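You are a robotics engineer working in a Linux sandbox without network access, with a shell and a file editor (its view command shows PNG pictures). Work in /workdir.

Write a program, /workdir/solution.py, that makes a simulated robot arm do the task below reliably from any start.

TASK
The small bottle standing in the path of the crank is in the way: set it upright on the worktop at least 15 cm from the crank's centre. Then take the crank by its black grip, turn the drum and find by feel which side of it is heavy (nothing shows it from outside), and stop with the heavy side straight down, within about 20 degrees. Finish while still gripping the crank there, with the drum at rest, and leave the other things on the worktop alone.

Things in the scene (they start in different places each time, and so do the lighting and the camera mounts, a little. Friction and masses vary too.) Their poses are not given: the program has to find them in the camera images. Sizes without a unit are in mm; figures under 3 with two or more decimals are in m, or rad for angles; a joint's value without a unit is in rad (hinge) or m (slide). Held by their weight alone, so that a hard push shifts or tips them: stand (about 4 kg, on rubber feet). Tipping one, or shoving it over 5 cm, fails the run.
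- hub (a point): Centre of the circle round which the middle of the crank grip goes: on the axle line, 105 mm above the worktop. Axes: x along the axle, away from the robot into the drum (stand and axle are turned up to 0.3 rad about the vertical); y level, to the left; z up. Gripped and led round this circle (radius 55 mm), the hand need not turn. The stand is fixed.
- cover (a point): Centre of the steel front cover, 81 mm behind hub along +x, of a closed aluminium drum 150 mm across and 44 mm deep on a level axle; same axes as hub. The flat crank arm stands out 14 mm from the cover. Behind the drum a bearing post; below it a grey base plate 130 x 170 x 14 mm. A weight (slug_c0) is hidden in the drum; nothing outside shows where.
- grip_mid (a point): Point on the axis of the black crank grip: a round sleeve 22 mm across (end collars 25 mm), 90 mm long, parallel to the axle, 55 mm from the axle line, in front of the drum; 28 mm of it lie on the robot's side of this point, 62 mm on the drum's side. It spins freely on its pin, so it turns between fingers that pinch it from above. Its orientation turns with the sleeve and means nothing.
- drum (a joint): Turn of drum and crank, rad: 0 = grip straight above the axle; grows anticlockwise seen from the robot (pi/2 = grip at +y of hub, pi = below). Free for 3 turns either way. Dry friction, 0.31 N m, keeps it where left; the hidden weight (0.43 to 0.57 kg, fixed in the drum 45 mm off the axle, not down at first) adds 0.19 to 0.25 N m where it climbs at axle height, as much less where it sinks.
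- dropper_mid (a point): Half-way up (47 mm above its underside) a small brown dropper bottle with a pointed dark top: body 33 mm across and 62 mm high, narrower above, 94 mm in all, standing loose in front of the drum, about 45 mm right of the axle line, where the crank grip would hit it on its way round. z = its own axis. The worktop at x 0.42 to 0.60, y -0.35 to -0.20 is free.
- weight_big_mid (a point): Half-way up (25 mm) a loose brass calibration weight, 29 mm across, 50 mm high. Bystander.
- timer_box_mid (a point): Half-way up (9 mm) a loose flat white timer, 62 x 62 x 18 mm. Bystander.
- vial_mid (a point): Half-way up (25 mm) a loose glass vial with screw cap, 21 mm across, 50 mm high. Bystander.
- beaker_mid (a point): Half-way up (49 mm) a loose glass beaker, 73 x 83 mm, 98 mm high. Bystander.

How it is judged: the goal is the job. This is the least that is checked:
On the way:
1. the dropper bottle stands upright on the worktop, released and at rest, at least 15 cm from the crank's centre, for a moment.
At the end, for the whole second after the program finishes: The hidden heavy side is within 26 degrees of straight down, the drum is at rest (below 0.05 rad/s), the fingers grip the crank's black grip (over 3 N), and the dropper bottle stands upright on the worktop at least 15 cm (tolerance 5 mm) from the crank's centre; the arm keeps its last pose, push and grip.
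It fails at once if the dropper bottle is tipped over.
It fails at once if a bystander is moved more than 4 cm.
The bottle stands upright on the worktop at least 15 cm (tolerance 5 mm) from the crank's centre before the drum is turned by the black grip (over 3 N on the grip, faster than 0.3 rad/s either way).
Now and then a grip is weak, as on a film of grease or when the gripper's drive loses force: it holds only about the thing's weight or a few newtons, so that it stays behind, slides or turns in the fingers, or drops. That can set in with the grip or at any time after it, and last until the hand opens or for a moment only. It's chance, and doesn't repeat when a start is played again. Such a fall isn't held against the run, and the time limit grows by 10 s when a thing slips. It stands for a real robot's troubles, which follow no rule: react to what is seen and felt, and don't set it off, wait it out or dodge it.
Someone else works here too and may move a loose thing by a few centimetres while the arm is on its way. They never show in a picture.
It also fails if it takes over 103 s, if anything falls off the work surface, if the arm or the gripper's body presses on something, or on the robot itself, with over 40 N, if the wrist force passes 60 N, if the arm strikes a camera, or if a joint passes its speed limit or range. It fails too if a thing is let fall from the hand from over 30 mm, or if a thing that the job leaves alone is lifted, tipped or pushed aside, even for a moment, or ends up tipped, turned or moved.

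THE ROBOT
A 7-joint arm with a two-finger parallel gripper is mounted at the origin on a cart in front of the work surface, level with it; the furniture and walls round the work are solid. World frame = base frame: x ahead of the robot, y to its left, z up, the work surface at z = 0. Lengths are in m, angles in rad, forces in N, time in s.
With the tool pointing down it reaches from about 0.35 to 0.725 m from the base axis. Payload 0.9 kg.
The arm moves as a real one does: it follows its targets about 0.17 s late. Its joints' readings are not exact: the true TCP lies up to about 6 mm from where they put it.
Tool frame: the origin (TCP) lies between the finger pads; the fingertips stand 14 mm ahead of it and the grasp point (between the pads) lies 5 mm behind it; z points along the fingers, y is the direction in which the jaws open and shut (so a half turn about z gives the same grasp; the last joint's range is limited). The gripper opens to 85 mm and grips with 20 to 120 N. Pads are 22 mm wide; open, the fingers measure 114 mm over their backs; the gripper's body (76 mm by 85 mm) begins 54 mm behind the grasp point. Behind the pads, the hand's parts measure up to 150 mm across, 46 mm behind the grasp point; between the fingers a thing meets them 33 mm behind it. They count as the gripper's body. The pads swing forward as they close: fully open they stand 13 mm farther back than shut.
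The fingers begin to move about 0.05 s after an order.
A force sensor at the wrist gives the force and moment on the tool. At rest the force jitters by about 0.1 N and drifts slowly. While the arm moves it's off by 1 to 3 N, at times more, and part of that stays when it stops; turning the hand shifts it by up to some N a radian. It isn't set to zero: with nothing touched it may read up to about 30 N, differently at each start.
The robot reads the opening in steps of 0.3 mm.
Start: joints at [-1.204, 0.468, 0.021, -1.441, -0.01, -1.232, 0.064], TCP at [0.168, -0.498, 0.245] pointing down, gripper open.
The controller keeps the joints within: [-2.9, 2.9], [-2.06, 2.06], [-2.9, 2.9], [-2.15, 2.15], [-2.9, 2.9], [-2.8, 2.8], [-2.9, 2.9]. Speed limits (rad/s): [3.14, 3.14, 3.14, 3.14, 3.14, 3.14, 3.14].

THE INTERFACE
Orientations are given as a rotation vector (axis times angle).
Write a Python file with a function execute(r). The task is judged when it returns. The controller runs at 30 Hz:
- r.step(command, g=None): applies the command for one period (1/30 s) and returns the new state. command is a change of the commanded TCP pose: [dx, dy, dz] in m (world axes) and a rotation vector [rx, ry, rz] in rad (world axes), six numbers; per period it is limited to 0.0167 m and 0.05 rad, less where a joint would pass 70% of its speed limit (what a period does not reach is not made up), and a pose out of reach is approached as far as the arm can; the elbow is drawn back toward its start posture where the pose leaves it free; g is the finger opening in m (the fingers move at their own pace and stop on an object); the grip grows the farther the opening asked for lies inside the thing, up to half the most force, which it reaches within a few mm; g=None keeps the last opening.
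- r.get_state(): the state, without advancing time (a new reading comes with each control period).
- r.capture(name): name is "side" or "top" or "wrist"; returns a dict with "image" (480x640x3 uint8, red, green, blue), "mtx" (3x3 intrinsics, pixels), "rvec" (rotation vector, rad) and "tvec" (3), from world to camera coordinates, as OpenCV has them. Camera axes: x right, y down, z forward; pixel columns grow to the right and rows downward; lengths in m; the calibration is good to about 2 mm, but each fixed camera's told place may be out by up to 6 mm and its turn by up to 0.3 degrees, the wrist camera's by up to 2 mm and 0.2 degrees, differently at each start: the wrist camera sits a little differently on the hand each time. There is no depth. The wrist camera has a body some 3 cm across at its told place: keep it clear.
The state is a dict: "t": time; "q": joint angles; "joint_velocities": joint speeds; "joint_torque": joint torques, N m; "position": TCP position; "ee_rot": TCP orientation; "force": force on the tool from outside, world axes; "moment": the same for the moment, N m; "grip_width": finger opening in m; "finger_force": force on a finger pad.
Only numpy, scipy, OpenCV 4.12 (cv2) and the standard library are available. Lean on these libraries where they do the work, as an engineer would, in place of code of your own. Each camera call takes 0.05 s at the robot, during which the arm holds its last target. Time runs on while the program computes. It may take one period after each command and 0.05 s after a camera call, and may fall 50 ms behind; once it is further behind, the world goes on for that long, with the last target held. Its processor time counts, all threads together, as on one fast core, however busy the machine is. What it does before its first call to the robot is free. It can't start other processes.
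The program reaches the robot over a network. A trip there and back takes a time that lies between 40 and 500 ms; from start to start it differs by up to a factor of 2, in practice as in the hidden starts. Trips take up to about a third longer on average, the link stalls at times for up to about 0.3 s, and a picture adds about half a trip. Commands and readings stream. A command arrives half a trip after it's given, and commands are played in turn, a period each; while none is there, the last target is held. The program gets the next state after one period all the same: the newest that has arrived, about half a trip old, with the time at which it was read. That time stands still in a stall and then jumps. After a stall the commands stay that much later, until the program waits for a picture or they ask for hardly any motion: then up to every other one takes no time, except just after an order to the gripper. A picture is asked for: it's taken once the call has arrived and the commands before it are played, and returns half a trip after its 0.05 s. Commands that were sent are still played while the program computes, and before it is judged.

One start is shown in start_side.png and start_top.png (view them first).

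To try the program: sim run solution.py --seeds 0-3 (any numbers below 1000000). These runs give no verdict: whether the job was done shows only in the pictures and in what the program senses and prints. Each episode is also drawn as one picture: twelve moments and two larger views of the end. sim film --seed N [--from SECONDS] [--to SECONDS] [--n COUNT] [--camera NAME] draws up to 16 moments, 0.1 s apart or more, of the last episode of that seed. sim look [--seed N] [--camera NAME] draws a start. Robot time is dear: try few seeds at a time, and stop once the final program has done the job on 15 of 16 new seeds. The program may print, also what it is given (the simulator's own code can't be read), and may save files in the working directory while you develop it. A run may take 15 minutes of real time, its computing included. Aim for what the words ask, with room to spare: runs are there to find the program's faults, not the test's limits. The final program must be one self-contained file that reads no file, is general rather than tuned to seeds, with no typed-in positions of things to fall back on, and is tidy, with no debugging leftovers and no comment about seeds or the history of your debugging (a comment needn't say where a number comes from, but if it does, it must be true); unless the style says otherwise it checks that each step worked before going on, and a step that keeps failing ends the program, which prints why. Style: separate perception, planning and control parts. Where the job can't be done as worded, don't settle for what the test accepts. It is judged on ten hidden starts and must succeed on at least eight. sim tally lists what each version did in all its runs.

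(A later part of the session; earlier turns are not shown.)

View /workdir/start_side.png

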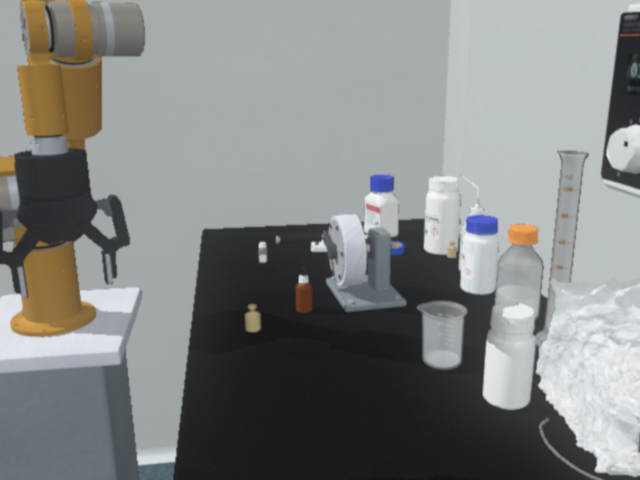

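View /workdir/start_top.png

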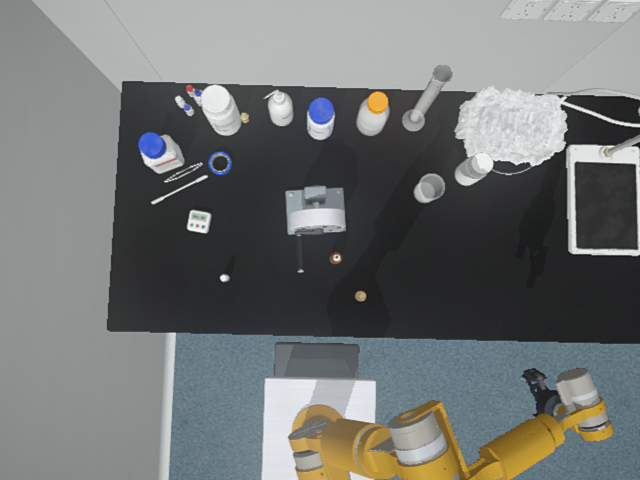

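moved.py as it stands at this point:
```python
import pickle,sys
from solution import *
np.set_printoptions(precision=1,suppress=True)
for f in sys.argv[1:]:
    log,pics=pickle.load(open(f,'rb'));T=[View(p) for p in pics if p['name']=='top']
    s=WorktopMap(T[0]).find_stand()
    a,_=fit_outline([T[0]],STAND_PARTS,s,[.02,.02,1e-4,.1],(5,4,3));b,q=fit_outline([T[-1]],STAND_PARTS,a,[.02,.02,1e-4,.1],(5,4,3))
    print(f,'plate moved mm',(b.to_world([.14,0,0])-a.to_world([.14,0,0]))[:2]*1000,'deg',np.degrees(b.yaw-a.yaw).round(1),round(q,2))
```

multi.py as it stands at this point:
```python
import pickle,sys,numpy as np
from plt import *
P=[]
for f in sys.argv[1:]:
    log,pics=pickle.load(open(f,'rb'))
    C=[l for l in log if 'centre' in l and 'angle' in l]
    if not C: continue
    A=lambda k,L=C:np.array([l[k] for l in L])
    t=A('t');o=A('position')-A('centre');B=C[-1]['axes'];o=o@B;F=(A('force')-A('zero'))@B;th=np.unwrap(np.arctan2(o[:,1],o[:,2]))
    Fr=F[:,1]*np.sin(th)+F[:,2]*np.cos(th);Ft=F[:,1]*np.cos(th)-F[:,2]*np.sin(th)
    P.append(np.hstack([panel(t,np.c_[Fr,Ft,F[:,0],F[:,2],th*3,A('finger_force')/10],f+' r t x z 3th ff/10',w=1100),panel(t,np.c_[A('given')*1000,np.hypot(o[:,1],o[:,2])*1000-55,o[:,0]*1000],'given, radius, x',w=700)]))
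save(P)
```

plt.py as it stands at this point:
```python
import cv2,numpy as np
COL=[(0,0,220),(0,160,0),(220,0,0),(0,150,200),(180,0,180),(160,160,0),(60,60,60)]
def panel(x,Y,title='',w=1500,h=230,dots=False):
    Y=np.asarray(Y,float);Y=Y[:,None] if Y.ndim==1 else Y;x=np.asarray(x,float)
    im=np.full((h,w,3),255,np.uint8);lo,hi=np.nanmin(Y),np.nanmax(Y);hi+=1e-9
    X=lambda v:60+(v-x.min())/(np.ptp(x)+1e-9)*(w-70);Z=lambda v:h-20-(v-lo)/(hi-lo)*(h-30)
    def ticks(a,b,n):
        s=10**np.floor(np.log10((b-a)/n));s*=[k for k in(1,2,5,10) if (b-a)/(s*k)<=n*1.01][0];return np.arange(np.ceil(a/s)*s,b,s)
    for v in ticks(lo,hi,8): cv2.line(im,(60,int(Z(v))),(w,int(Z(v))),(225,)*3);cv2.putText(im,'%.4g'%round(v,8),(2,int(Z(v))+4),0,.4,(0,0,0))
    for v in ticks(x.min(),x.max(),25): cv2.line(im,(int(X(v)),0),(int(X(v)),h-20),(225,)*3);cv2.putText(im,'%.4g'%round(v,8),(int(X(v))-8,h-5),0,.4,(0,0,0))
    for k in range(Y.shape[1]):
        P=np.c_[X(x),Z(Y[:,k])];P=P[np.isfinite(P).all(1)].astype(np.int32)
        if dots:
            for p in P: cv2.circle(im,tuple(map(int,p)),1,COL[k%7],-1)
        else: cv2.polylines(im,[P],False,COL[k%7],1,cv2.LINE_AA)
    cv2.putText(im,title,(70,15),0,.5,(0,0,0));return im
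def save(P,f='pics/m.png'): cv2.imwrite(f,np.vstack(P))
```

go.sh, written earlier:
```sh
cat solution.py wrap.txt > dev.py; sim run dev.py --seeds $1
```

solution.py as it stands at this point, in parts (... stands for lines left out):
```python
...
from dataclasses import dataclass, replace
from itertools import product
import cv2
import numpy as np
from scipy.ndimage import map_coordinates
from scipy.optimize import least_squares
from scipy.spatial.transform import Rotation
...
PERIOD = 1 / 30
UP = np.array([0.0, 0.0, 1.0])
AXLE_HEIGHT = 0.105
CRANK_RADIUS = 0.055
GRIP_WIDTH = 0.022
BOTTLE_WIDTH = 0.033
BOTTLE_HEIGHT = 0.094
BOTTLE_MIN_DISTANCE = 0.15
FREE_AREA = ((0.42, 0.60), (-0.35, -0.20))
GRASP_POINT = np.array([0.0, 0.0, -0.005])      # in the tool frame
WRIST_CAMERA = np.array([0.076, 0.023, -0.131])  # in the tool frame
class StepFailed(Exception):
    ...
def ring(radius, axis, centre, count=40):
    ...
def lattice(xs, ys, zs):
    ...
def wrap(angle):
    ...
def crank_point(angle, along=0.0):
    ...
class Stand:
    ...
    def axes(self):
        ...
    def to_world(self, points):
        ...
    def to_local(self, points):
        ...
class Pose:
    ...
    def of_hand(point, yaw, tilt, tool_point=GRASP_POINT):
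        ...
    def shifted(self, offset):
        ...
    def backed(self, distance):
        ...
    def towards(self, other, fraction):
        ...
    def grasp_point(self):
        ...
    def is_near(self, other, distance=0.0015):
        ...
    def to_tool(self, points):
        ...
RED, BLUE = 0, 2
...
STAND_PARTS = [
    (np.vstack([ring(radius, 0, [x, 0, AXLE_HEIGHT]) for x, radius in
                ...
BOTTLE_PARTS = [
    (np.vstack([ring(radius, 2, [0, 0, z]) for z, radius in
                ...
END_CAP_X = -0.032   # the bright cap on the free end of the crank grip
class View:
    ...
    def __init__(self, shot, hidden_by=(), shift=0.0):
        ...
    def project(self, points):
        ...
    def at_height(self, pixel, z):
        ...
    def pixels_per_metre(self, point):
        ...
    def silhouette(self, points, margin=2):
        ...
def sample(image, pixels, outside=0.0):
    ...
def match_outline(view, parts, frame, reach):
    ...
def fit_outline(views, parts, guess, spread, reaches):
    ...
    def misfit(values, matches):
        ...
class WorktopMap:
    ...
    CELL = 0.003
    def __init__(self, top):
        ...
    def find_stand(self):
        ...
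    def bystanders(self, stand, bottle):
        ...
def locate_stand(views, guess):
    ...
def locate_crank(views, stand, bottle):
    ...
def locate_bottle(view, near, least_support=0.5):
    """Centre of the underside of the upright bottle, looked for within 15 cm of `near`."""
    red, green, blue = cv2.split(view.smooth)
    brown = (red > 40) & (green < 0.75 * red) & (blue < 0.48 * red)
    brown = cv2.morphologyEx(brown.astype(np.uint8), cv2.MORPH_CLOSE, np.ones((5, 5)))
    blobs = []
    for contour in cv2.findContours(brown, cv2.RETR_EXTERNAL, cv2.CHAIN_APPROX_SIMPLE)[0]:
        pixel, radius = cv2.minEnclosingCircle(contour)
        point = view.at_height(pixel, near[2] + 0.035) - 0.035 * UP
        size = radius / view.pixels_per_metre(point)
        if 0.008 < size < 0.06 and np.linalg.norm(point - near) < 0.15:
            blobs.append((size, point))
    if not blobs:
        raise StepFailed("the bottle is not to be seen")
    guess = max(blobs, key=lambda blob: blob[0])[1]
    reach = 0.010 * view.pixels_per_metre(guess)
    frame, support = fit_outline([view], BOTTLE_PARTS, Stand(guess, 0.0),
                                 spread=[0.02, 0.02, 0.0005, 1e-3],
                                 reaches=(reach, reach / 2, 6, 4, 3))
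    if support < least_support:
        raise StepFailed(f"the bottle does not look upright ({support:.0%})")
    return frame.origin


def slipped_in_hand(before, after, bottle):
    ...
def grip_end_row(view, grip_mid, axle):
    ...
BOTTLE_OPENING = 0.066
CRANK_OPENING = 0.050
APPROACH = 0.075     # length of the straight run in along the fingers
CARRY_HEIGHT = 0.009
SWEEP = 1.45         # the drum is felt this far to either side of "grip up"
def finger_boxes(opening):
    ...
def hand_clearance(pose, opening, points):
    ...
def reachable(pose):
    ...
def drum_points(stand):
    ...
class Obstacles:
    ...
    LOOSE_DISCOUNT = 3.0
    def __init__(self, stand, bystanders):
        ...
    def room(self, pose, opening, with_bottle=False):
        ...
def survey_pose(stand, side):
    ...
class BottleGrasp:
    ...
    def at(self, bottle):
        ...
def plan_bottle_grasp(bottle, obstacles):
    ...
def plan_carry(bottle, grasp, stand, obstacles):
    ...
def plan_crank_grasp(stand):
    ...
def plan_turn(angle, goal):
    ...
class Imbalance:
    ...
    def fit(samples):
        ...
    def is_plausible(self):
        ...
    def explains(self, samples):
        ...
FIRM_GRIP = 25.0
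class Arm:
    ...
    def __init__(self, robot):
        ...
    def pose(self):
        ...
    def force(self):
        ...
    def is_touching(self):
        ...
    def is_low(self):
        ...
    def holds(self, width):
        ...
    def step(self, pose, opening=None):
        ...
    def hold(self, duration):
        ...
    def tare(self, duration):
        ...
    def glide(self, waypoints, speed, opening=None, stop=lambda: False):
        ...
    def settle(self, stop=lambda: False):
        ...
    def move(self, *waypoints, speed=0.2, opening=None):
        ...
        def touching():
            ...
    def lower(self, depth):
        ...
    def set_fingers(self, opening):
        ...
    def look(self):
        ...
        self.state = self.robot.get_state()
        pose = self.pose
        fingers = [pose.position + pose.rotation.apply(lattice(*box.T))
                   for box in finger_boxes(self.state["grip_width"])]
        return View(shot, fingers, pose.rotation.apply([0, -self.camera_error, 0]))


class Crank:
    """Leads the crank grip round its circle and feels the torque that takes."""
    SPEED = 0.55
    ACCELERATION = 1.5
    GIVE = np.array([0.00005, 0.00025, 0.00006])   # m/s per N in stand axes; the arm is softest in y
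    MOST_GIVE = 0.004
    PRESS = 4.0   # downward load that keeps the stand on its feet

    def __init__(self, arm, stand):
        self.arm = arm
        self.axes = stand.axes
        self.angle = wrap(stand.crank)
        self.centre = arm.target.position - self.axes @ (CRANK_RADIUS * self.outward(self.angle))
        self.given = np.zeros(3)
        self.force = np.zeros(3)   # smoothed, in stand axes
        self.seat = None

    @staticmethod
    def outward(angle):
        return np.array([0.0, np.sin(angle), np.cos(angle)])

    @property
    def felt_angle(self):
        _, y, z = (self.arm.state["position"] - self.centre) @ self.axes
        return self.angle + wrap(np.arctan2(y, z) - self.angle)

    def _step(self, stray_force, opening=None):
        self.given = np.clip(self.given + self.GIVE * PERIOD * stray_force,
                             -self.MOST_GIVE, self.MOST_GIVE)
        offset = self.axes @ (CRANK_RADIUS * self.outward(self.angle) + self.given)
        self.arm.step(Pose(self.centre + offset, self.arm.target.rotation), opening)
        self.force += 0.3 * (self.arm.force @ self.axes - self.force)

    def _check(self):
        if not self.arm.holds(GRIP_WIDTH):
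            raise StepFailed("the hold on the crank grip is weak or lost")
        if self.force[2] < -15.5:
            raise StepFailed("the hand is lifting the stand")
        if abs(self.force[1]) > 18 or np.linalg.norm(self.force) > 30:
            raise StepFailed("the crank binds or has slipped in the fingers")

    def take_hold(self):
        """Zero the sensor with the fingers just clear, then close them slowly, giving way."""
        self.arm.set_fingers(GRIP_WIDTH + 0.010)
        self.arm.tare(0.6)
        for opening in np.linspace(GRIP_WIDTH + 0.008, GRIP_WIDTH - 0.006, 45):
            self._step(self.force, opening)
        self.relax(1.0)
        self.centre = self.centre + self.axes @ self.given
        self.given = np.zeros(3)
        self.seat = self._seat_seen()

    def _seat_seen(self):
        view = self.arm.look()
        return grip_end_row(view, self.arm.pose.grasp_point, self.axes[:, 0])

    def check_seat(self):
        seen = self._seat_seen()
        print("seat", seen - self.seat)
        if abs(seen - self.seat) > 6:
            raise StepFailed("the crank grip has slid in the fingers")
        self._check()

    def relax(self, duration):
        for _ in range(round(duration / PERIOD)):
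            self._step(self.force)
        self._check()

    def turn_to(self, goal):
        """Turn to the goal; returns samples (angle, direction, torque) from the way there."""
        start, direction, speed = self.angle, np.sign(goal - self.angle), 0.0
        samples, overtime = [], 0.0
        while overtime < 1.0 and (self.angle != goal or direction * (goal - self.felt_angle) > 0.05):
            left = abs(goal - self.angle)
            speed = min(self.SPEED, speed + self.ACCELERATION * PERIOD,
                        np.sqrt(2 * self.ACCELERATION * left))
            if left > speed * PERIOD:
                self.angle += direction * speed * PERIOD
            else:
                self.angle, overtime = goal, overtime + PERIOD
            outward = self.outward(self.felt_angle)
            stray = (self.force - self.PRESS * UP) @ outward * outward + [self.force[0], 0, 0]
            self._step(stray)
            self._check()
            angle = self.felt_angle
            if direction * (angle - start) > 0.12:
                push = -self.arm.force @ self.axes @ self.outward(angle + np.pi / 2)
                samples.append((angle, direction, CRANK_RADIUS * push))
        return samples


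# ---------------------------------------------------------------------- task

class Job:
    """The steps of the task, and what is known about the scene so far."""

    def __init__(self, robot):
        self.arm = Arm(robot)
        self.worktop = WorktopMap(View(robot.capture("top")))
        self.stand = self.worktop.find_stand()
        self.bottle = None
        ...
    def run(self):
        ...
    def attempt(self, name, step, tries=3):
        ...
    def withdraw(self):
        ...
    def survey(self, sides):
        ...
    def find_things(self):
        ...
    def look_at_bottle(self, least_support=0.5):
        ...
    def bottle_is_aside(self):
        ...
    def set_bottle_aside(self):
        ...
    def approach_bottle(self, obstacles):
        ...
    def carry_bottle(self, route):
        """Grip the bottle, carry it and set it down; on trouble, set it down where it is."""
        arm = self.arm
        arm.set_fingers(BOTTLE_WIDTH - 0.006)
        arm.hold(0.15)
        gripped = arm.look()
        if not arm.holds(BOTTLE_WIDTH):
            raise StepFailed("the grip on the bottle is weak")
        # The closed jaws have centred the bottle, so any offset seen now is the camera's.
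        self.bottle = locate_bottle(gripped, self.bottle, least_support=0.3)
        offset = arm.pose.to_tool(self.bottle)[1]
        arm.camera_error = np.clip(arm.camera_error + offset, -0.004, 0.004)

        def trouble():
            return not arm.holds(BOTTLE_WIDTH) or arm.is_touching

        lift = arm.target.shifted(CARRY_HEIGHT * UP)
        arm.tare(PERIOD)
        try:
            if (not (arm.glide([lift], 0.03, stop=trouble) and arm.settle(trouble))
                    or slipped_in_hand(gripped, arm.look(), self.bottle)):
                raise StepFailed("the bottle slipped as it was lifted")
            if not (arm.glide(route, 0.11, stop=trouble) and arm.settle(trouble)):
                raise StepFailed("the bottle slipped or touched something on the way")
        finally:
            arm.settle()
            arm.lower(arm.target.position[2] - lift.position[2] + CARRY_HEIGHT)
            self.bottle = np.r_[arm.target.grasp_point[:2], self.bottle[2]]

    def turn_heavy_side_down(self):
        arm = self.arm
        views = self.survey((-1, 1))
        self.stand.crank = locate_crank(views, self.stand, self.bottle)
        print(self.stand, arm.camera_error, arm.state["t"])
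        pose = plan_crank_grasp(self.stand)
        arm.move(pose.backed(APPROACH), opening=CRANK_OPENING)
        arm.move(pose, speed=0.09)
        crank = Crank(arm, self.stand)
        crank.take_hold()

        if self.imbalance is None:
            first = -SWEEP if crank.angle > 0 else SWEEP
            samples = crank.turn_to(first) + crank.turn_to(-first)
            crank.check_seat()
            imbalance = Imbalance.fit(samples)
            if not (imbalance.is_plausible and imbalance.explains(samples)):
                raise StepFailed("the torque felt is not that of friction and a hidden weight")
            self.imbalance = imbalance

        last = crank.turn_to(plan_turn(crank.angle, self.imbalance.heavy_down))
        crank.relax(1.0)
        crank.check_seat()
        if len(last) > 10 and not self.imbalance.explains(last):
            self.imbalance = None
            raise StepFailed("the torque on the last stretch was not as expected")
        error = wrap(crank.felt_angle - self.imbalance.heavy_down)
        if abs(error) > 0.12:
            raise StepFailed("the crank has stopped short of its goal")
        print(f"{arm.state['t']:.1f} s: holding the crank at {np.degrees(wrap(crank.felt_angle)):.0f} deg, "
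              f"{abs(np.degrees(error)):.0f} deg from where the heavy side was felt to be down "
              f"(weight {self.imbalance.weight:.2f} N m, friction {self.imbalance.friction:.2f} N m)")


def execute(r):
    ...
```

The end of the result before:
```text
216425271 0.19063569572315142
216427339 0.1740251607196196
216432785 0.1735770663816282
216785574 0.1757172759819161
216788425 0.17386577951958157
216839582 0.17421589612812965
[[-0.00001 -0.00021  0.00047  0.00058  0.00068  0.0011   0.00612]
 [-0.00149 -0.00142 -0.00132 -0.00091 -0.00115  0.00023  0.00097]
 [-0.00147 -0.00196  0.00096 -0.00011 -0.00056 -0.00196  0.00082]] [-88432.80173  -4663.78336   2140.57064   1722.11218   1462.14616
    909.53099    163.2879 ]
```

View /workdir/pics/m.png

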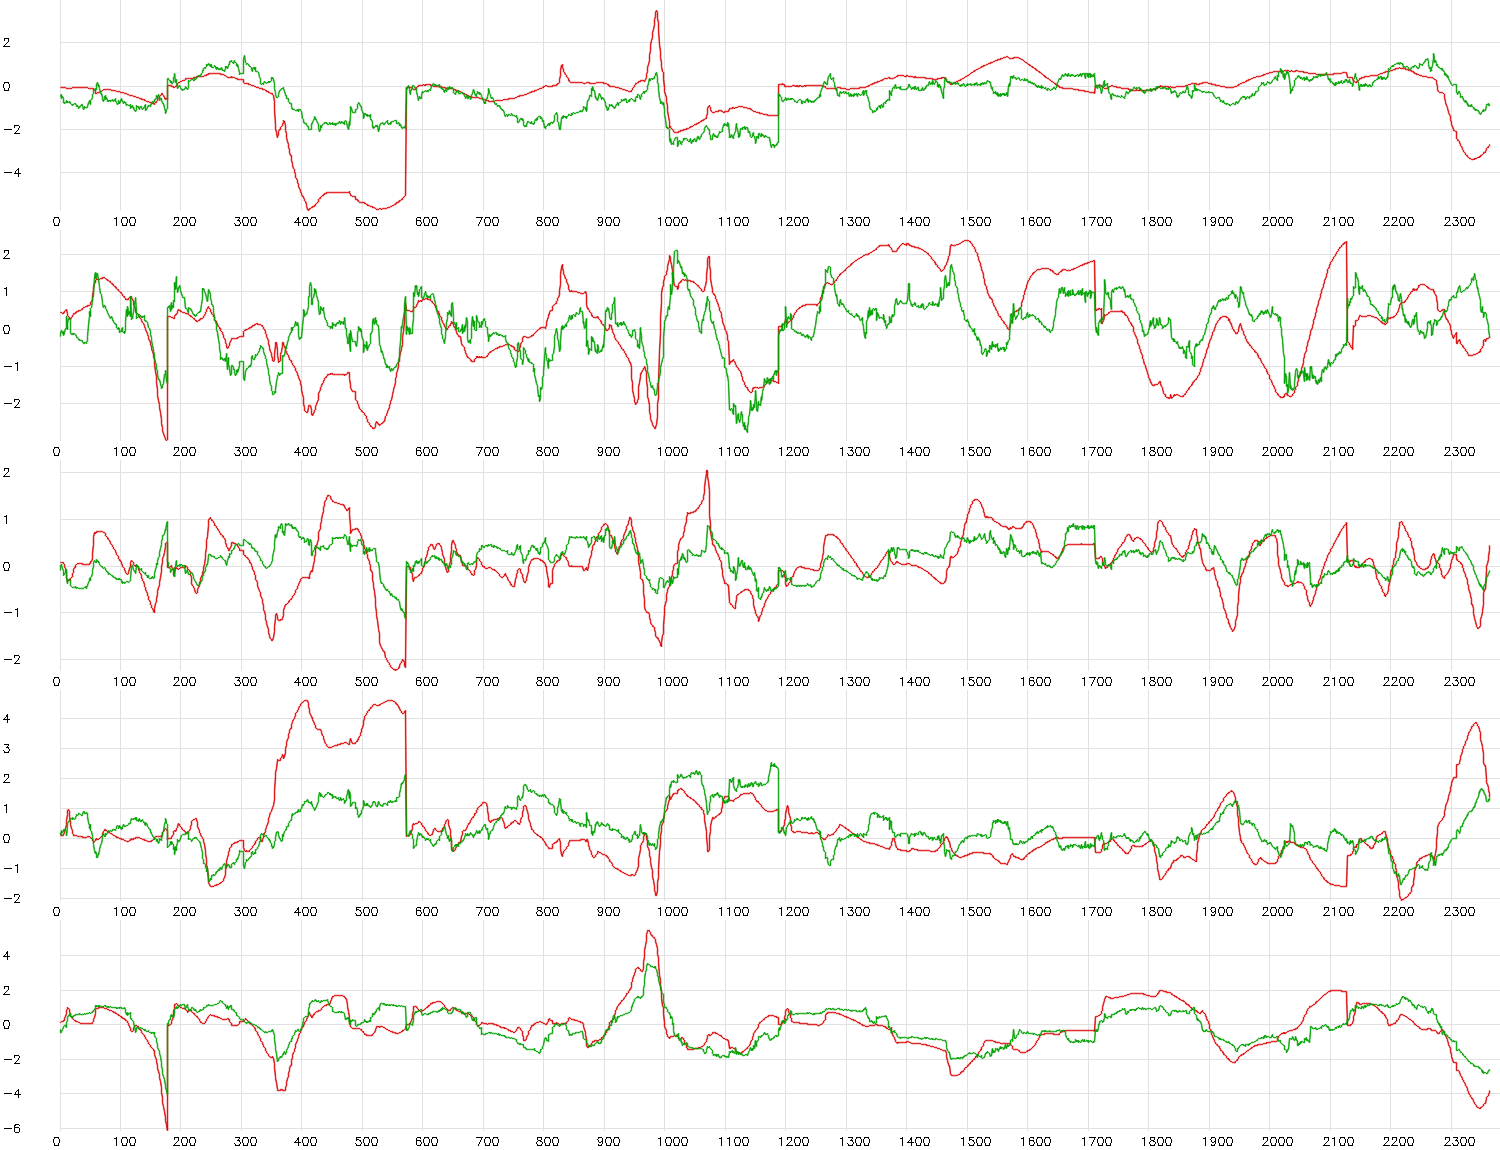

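```bash
cd /workdir; python3 - <<'E'
s=open('solution.py').read()
a=s.index("class Crank:");b=s.index("# ---------------------------------------------------------------------- task")
s=s[:a]+'''class Crank:
    """Leads the crank grip round its circle and feels the torque that takes.

    The crank is stiffer than the arm, so the hand's measured path is the true circle; the
    commanded circle keeps creeping onto it, which holds stray forces down.
    """
    SPEED = 0.55
    ACCELERATION = 1.5
    CREEP_TIME = 0.7
    AXIAL_SAG = 0.0003   # m/N: under a vertical load the arm also yields along the axle
    PRESS = 0.0004       # the circle is led this much low, to keep the stand on its feet

    def __init__(self, arm, stand):
        self.arm = arm
        self.axes = stand.axes
        self.angle = wrap(stand.crank)
        self.centre = arm.target.position - self.axes @ (CRANK_RADIUS * self.outward(self.angle))
        self.force = np.zeros(3)   # smoothed, in stand axes
        self.effort = 5.6          # smoothed force along the circle; at first that of friction
        self.given = np.zeros(3)
        self.seat = None

    @staticmethod
    def outward(angle):
        return np.array([0.0, np.sin(angle), np.cos(angle)])

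    @property
    def felt_angle(self):
        _, y, z = (self.arm.state["position"] - self.centre) @ self.axes
        return self.angle + wrap(np.arctan2(y, z) - self.angle)

    def _step(self, drive):
        """One period at the commanded angle; `drive` runs from -1 to 1 with the speed."""
        arm = self.arm
        on_circle = self.centre + self.axes @ (CRANK_RADIUS * self.outward(self.felt_angle))
        self.centre = self.centre + (arm.state["position"] - on_circle) * PERIOD / self.CREEP_TIME
        lift = -drive * self.effort * np.sin(self.angle)
        self.given = np.array([self.AXIAL_SAG * lift, 0, -self.PRESS])
        offset = CRANK_RADIUS * self.outward(self.angle) + self.given
        arm.step(Pose(self.centre + self.axes @ offset, arm.target.rotation))
        self.force += 0.3 * (arm.force @ self.axes - self.force)
        self._check()

    def _check(self):
        if not self.arm.holds(GRIP_WIDTH):
            raise StepFailed("the hold on the crank grip is weak or lost")
        if self.force[2] < -15.5:
            raise StepFailed("the hand is lifting the stand")
        if abs(self.force[1]) > 20 or np.linalg.norm(self.force) > 35:
            raise StepFailed("the crank binds or has slipped in the fingers")

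    def _seat_seen(self):
        view = self.arm.look()
        return grip_end_row(view, self.arm.pose.grasp_point, self.axes[:, 0])

    def check_seat(self):
        seen = self._seat_seen()
        print("seat", seen - self.seat)
        if abs(seen - self.seat) > 6:
            raise StepFailed("the crank grip has slid in the fingers")
        self._check()

    def take_hold(self):
        """Zero the force sensor with the fingers just clear, then close them slowly."""
        arm = self.arm
        arm.set_fingers(GRIP_WIDTH + 0.010)
        arm.tare(0.6)
        for opening in np.linspace(GRIP_WIDTH + 0.006, GRIP_WIDTH - 0.006, 25):
            arm.step(arm.target, opening)
        self.seat = self._seat_seen()
        self._check()

    def turn_to(self, goal):
        """Turn to the goal; returns samples (angle, direction, torque) from the way there."""
        start, direction, speed = self.angle, np.sign(goal - self.angle), 0.0
        samples = []
        self.effort = 5.6
        while (left := abs(goal - self.angle)) > 1e-6:
            speed = min(self.SPEED, speed + self.ACCELERATION * PERIOD,
                        np.sqrt(2 * self.ACCELERATION * left))
            self.angle += direction * min(speed * PERIOD, left)
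            self._step(direction * speed / self.SPEED)
            angle = self.felt_angle
            if direction * (angle - start) > 0.08:
                push = -self.arm.force @ self.axes @ self.outward(angle + np.pi / 2)
                self.effort += 0.2 * (np.clip(direction * push, 0, 11) - self.effort)
                samples.append((angle, direction, CRANK_RADIUS * push))
        return samples

    def relax(self, duration):
        for _ in range(round(duration / PERIOD)):
            self._step(0.0)


'''+s[b:]
s=s.replace('''        arm.set_fingers(BOTTLE_WIDTH - 0.006)
''','''        arm.tare(0.1)
        arm.set_fingers(BOTTLE_WIDTH - 0.006)
''').replace('''        arm.tare(PERIOD)
''','').replace('''        def trouble():
            return not arm.holds(BOTTLE_WIDTH) or arm.is_touching
''','''        def lost():
            return not arm.holds(BOTTLE_WIDTH)

        def trouble():
            return lost() or arm.is_touching
''').replace("0.03, stop=trouble) and arm.settle(trouble))","0.03, stop=lost) and arm.settle(lost))").replace("0.0005, 1e-3]","1e-5, 1e-3]")
s=s.replace("crank.relax(1.0)","crank.relax(0.8)")
open('solution.py','w').write(s)
E
sed -i 's/if type(o).__name__ == .Crank.:/if type(o).__name__ == "Crank" and o.seat is not None:/' wrap.txt
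sh go.sh 2-5 | cut -c1-170; python3 moved.py $(ls -tr data/r_*|tail -4); python3 multi.py $(ls -tr data/r_*|tail -4)
```

View /workdir/pics/m.png

```text
seed 2: ran (52.32 s, 0.21 s of it while the program computed)
  peaks (forces smoothed over 0.04 s; joint_speed as a share of its limit): {'wrist_N': 29.36, 'joint_speed': 0.55}
  printed:
    Stand(origin=array([ 0.50874906,  0.04371173, -0.00260947]), yaw=np.float64(-0.24821324037457032), crank=np.float64(0.7679448708775052)) [ 0.49602886  0.0044627  -0.0
    grasp BottleGrasp(yaw=np.float64(0.6000000000000002), tilt=0.35) 0.0247679019254583
    carry 0.024385741637391534 [ 0.51       -0.24       -0.00260951]
    in hand 1.0 [0 0]
    Stand(origin=array([ 0.50917931,  0.04336842, -0.00210463]), yaw=np.float64(-0.25245139145222817), crank=np.float64(0.7592182246175336)) -0.0006168734918975585 25.591
    seat 1
    Imbalance(friction=np.float64(0.3228808592128675), weight=np.float64(0.22453896923227104), heavy_down=np.float64(-2.76280835704555)) scatter 0.06244846841942019
    seat 0
    Imbalance(friction=np.float64(0.3228808592128675), weight=np.float64(0.22453896923227104), heavy_down=np.float64(-2.76280835704555)) scatter 0.041623339769345916
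    50.4 s: holding the crank at -156 deg, 2 deg from where the heavy side was felt to be down (weight 0.22 N m, friction 0.32 N m)
    data/r_217053619.pkl
seed 3: ran (101.17 s, 0.44 s of it while the program computed)
  peaks (forces smoothed over 0.04 s; joint_speed as a share of its limit): {'wrist_N': 26.59, 'joint_speed': 0.37}
  printed:
    Stand(origin=array([4.89121105e-01, 1.13821646e-03, 8.03242883e-05]), yaw=np.float64(0.05335427070904362), crank=np.float64(1.1344640137963147)) [ 4.79856299e-01 -4.4
    grasp BottleGrasp(yaw=np.float64(0.8000000000000002), tilt=0.2) 0.019620563301129133
    carry 0.021983842382750543 [ 5.60000000e-01 -2.40000000e-01  8.01681851e-05]
    in hand 1.0 [0 0]
    Stand(origin=array([4.89271344e-01, 1.98053523e-04, 5.54810114e-04]), yaw=np.float64(0.052468712398827055), crank=np.float64(1.1519173063162578)) -0.00092773987936674
    seat 0
    Imbalance(friction=np.float64(0.30346436689287093), weight=np.float64(0.21740591515112004), heavy_down=np.float64(-0.5185634448298857)) scatter 0.10861556673546177
    41.0 s, trying to turn the heavy side down: the torque felt is not that of friction and a hidden weight
    Stand(origin=array([0.48867334, 0.01199926, 0.00058395]), yaw=np.float64(0.008018346857388465), crank=np.float64(1.195550537616116)) -0.0009277398793667485 45.6
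    seat 0
    Imbalance(friction=np.float64(0.3050544873255959), weight=np.float64(0.19794917336175236), heavy_down=np.float64(-0.5026879255868477)) scatter 0.1075373663834945
    61.6 s, trying to turn the heavy side down: the torque felt is not that of friction and a hidden weight
    Stand(origin=array([0.48754715, 0.02237376, 0.00048779]), yaw=np.float64(-0.031048195871161078), crank=np.float64(1.221730476396031)) -0.0009277398793667485 66.2167
    80.4 s, trying to turn the heavy side down: the hand is lifting the stand
    Stand(origin=array([0.48692491, 0.03280585, 0.00052656]), yaw=np.float64(-0.07291465636051198), crank=np.float64(0.017453292519943542)) -0.0009277398793667485 85.0333
    seat 0
    Imbalance(friction=np.float64(0.3043255850298389), weight=np.float64(0.21373587180367407), heavy_down=np.float64(-0.4983131767654585)) scatter 0.12454351501437642
    99.2 s, trying to turn the heavy side down: the torque felt is not that of friction and a hidden weight
    Stopped: could not turn the heavy side down in 4 tries
    data/r_217094161.pkl
seed 4: ran (65.67 s, 0.38 s of it while the program computed)
  peaks (forces smoothed over 0.04 s; joint_speed as a share of its limit): {'wrist_N': 20.42, 'joint_speed': 0.59}
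  printed:
    Stand(origin=array([ 0.57192359,  0.0848319 , -0.00376707]), yaw=np.float64(-0.24972326692676786), crank=np.float64(1.3177235852557185)) [ 0.55772126  0.04002245 -0.0
    grasp BottleGrasp(yaw=np.float64(0.20000000000000007), tilt=0.5) 0.023843935839875027
    carry 0.02587173752551165 [ 0.56       -0.24       -0.00376725]
    in hand 1.0 [0 0]
    Stand(origin=array([ 0.57157228,  0.08398075, -0.0036968 ]), yaw=np.float64(-0.24855078843908052), crank=np.float64(1.3264502315156905)) -0.0008312672464094529 28.466
    42.1 s, trying to turn the heavy side down: the hand is lifting the stand
    Stand(origin=array([ 0.57251333,  0.09172108, -0.00380705]), yaw=np.float64(-0.2818701081143177), crank=np.float64(-0.1919862177193763)) -0.0008312672464094529 46.716
    seat 0
    Imbalance(friction=np.float64(0.32378030734821067), weight=np.float64(0.2537524759156851), heavy_down=np.float64(-2.3655764459897357)) scatter 0.019522850973680245
    seat 0
    Imbalance(friction=np.float64(0.32378030734821067), weight=np.float64(0.2537524759156851), heavy_down=np.float64(-2.3655764459897357)) scatter 0.022231086682869786
    63.8 s: holding the crank at -134 deg, 1 deg from where the heavy side was felt to be down (weight 0.25 N m, friction 0.32 N m)
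    data/r_217065482.pkl
seed 5: stopped at 103.01 s: out of time (103.01 s, 0.19 s of it while the program computed)
  peaks (forces smoothed over 0.04 s; joint_speed as a share of its limit): {'wrist_N': 23.82, 'joint_speed': 0.65}
  printed:
    Stand(origin=array([ 0.55855639,  0.12583647, -0.00298129]), yaw=np.float64(-0.12557884117170104), crank=np.float64(0.5759586531581289)) [ 0.53905327  0.08226197 -0.0
    grasp BottleGrasp(yaw=np.float64(0.4), tilt=0.5) 0.02796222352337905
    carry 0.027681057803374532 [ 0.56       -0.24       -0.00298122]
    in hand 1.0 [0 0]
    Stand(origin=array([ 0.55918339,  0.12556093, -0.00274494]), yaw=np.float64(-0.12677240765161515), crank=np.float64(0.5759586531581289)) -0.00031663649895062227 26.91
    seat 1
    Imbalance(friction=np.float64(0.31236718263793983), weight=np.float64(0.20824436682738123), heavy_down=np.float64(2.0706734228161867)) scatter 0.07209890284425782
    41.9 s, trying to turn the heavy side down: the torque felt is not that of friction and a hidden weight
    Stand(origin=array([ 0.55941518,  0.1258965 , -0.00284204]), yaw=np.float64(-0.12882765622382988), crank=np.float64(1.5009831567151233)) -0.00031663649895062227 46.1
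    seat 0
    Imbalance(friction=np.float64(0.3193849203416059), weight=np.float64(0.23956230659977248), heavy_down=np.float64(1.9742541203548838)) scatter 0.10786415698155571
    62.7 s, trying to turn the heavy side down: the torque felt is not that of friction and a hidden weight
    Stand(origin=array([ 0.5587634 ,  0.12436466, -0.00291825]), yaw=np.float64(-0.1183334445924698), crank=np.float64(1.4748032179352082)) -0.00031663649895062227 66.866
    seat 0
    Imbalance(friction=np.float64(0.3131193737499646), weight=np.float64(0.2289514267124829), heavy_down=np.float64(2.0466142127138083)) scatter 0.0737822496890917
    83.4 s, trying to turn the heavy side down: the torque felt is not that of friction and a hidden weight
    Stand(origin=array([ 0.55927077,  0.12420446, -0.00284594]), yaw=np.float64(-0.11779134865976164), crank=np.float64(1.4835298641951802)) -0.00031663649895062227 87.85
seed 2 drawn, picture: /workdir/pics/film_17_2.png
seed 3 drawn, picture: /workdir/pics/film_17_3.png
seed 4 drawn, picture: /workdir/pics/film_17_4.png
seed 5 drawn, picture: /workdir/pics/film_17_5.png
4 run
data/r_216839582.pkl plate moved mm [-7.4  5.3] deg -5.1 0.96
data/r_217053619.pkl plate moved mm [-1.  -0.7] deg 0.7 0.93
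data/r_217065482.pkl plate moved mm [-0.1  3.1] deg -1.6 1.0
data/r_217094161.pkl plate moved mm [-4.2 18.4] deg -8.1 1.0
```

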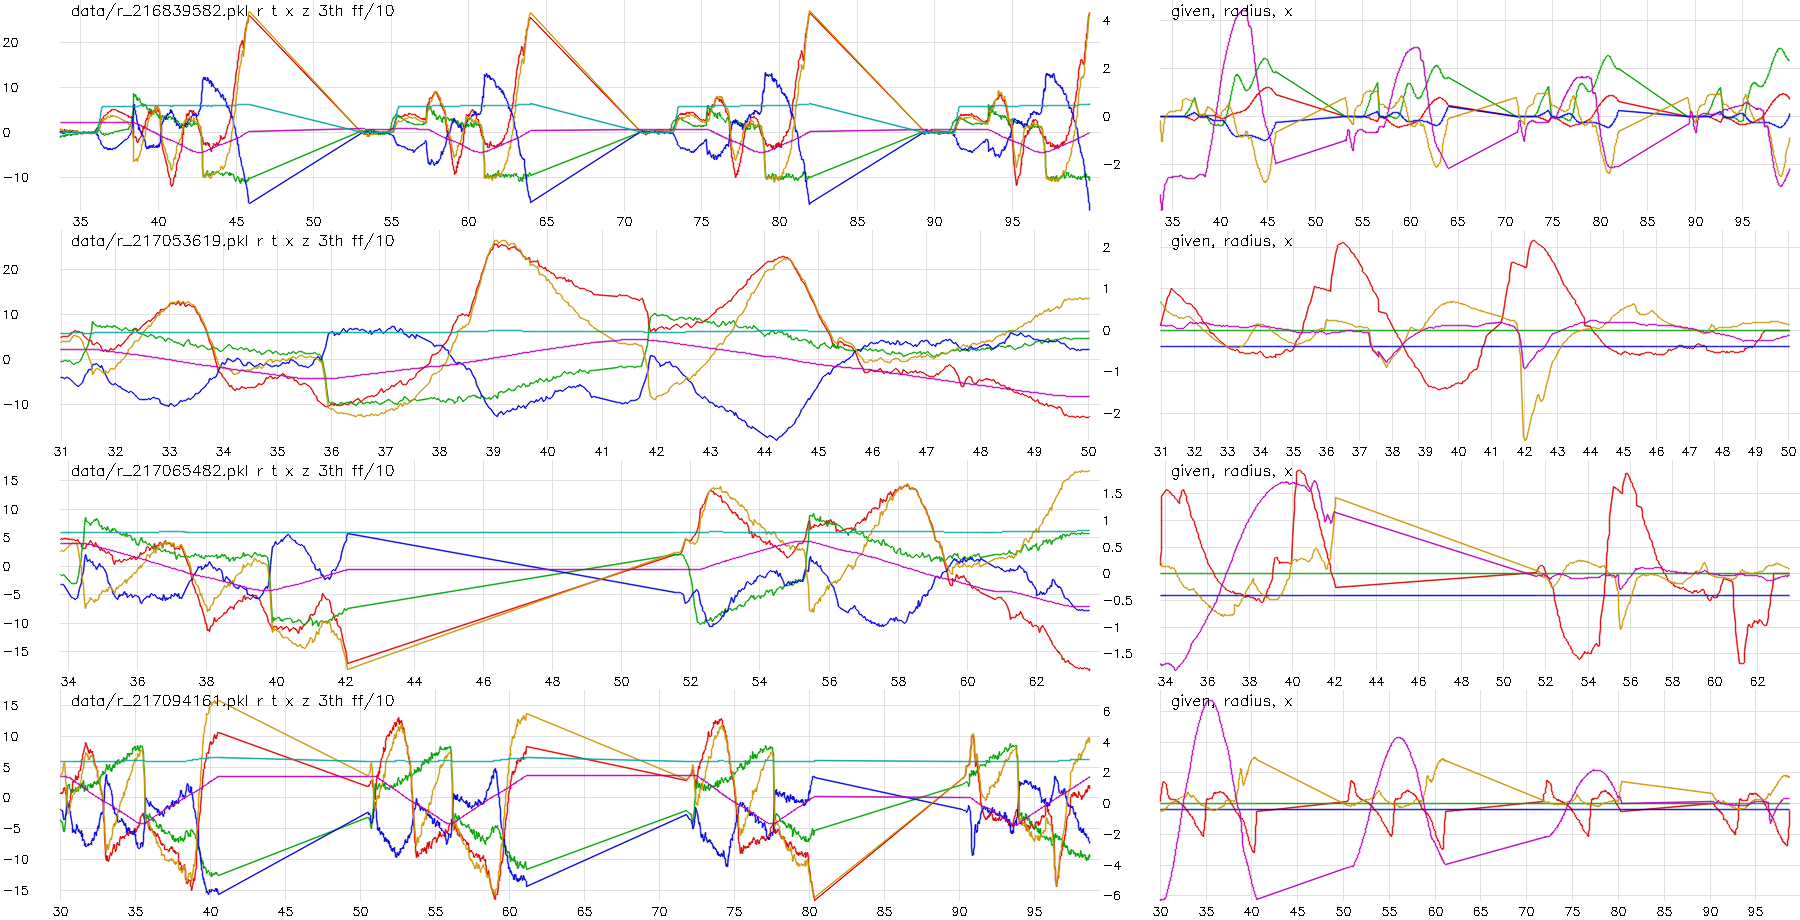

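```bash
cd /workdir; cat > exp.txt <<'E'

def execute(r):
    import pickle,time,traceback
    job=Job(r);job.find_things();job.attempt('b',job.set_bottle_aside);arm=job.arm
    views=job.survey((-1,1));job.stand.crank=locate_crank(views,job.stand,job.bottle);pose=plan_crank_grasp(job.stand)
    arm.move(pose.backed(APPROACH),opening=CRANK_OPENING);arm.move(pose,speed=.09)
    B=job.stand.axes;out=Crank.outward;ang=job.stand.crank;centre=arm.target.position-B@(CRANK_RADIUS*out(ang));L=[]
    s=np.array([.6,0,-.8]);S=np.outer(s,s)
    for name,follow,cs,cn,gi,ff,speed in VARIANTS:
        if arm.state['t']>(100-3-4.8/speed):break
        arm.set_fingers(.03);arm.move(Pose(centre+B@(CRANK_RADIUS*out(ang)),arm.target.rotation),speed=.05);arm.tare(.3)
        for o in np.linspace(.026,.016,12):arm.step(arm.target,o)
        arm.hold(.3)
        C=(cs*S+cn*(np.eye(3)-S))*1e-3;F=np.zeros(3);c0=centre.copy();I=np.zeros(3);eff=5.6
        for goal in(-1.1,1.1):
            d=np.sign(goal-ang);v=0;n=0
            while n<12:
                left=abs(goal-ang);v=min(speed,v+1.5*PERIOD,np.sqrt(3*left));ang+=d*min(v*PERIOD,left);n+=left<1e-6
                o=(arm.state['position']-centre)@B;th=np.arctan2(o[1],o[2]);e=out(th)
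                centre=centre+B@(o-CRANK_RADIUS*e)*PERIOD/.7
                f=arm.force@B;st=(f-5*UP)@e*e+[f[0],0,0];F+=.2*(st-F);I+=gi*PERIOD*C@F
                g=C@F+I+[ff*1e-3*(-d*v/speed*np.sin(ang)),0,0]
                arm.step(Pose((centre if follow else c0)+B@(CRANK_RADIUS*out(ang)+g),arm.target.rotation))
                L.append((name,arm.state['t'],th,*f,*((centre-job.stand.origin)@B),*g,d))
                if np.linalg.norm(f)>42 or arm.state['finger_force']<20: n=99
        ang=th
    pickle.dump(L,open('data/e_%d.pkl'%(time.time()*1000%1e9),'wb'))
E
cat > ane.py <<'E'
import pickle,sys,numpy as np
from plt import *
np.set_printoptions(precision=1,suppress=True);P=[]
for f in sys.argv[1:]:
    L=pickle.load(open(f,'rb'));N=np.array([l[0] for l in L]);D=np.array([l[1:] for l in L]);t,th=D[:,0],D[:,1];F=D[:,2:5];c=D[:,5:8]*1e3
    Fr=F[:,1]*np.sin(th)+F[:,2]*np.cos(th);Ft=F[:,1]*np.cos(th)-F[:,2]*np.sin(th);print(f)
    for n in dict.fromkeys(N):
        k=N==n;print('%-8s'%n,'t %.0f'%t[k][0],'rms r %.1f x %.1f'%(np.sqrt(np.mean((Fr-5*np.cos(th))[k]**2)),np.sqrt(np.mean(F[k,0]**2))),'Fz %.1f..%.1f'%(F[k,2].min(),F[k,2].max()),'drift',c[k][-1]-c[k][0])
    P+=[panel(t,np.c_[Fr,Ft,F[:,0],F[:,2],th*3],'r t x z th',1800,300),panel(t,np.c_[c-c[0],D[:,8:11]*1e3],'centre, give',1800,200)]
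save(P)
E
(cat solution.py exp.txt; echo "VARIANTS=[('fix',0,0,0,0,0,.55),('fixP',0,.07,.2,0,0,.55),('folP',1,.07,.2,0,0,.55),('folP2',1,.1,.4,0,0,.55),('folPff',1,.07,.2,0,1.5,.55),('fixPI',0,.07,.25,.6,0,.55)]") > dev.py; sim run dev.py --seeds 2-3 | grep -v "^    [Sgci]"; python3 ane.py $(ls -tr data/e_*|tail -2)
```

View /workdir/pics/m.png

```text
seed 2: ran (96.39 s, 0.25 s of it while the program computed)
  peaks (forces smoothed over 0.04 s; joint_speed as a share of its limit): {'wrist_N': 27.67, 'joint_speed': 0.55}
  printed:
seed 3: ran (98.3 s, 0.21 s of it while the program computed)
  peaks (forces smoothed over 0.04 s; joint_speed as a share of its limit): {'wrist_N': 31.82, 'joint_speed': 0.37}
  printed:
seed 2 drawn, picture: /workdir/pics/film_19_2.png
seed 3 drawn, picture: /workdir/pics/film_19_3.png
2 run
data/e_217241919.pkl
fix      t 30 rms r 9.7 x 7.7 Fz -14.5..23.3 drift [-0.5  1.1  0.3]
fixP     t 41 rms r 6.4 x 4.7 Fz -12.0..20.6 drift [-0.1  2.5  1.6]
folP     t 53 rms r 4.3 x 3.6 Fz -10.6..6.3 drift [-0.3  1.1  0.9]
folP2    t 64 rms r 2.4 x 3.1 Fz -10.7..7.1 drift [-0.6  0.5  1.1]
folPff   t 75 rms r 4.2 x 3.6 Fz -10.9..4.2 drift [-0.6  0.2  0.7]
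fixPI    t 86 rms r 3.3 x 3.4 Fz -9.7..12.4 drift [-0.1  0.9  1.4]
data/e_217259278.pkl
fix      t 30 rms r 6.6 x 4.6 Fz -10.1..16.0 drift [0.3 1.7 3.4]
fixP     t 41 rms r 12.6 x 7.8 Fz -16.3..17.5 drift [-0.9  2.   2.8]
folP     t 53 rms r 14.2 x 6.3 Fz -19.9..17.6 drift [-6.   2.6 -6. ]
folP2    t 64 rms r 13.3 x 6.0 Fz -16.8..19.0 drift [-6.5 -1.5 -6.9]
folPff   t 76 rms r 14.4 x 6.4 Fz -17.4..18.6 drift [-3.7 -0.4 -3.5]
fixPI    t 88 rms r 13.9 x 7.8 Fz -19.2..25.0 drift [-4.1  1.6 -2.3]
```

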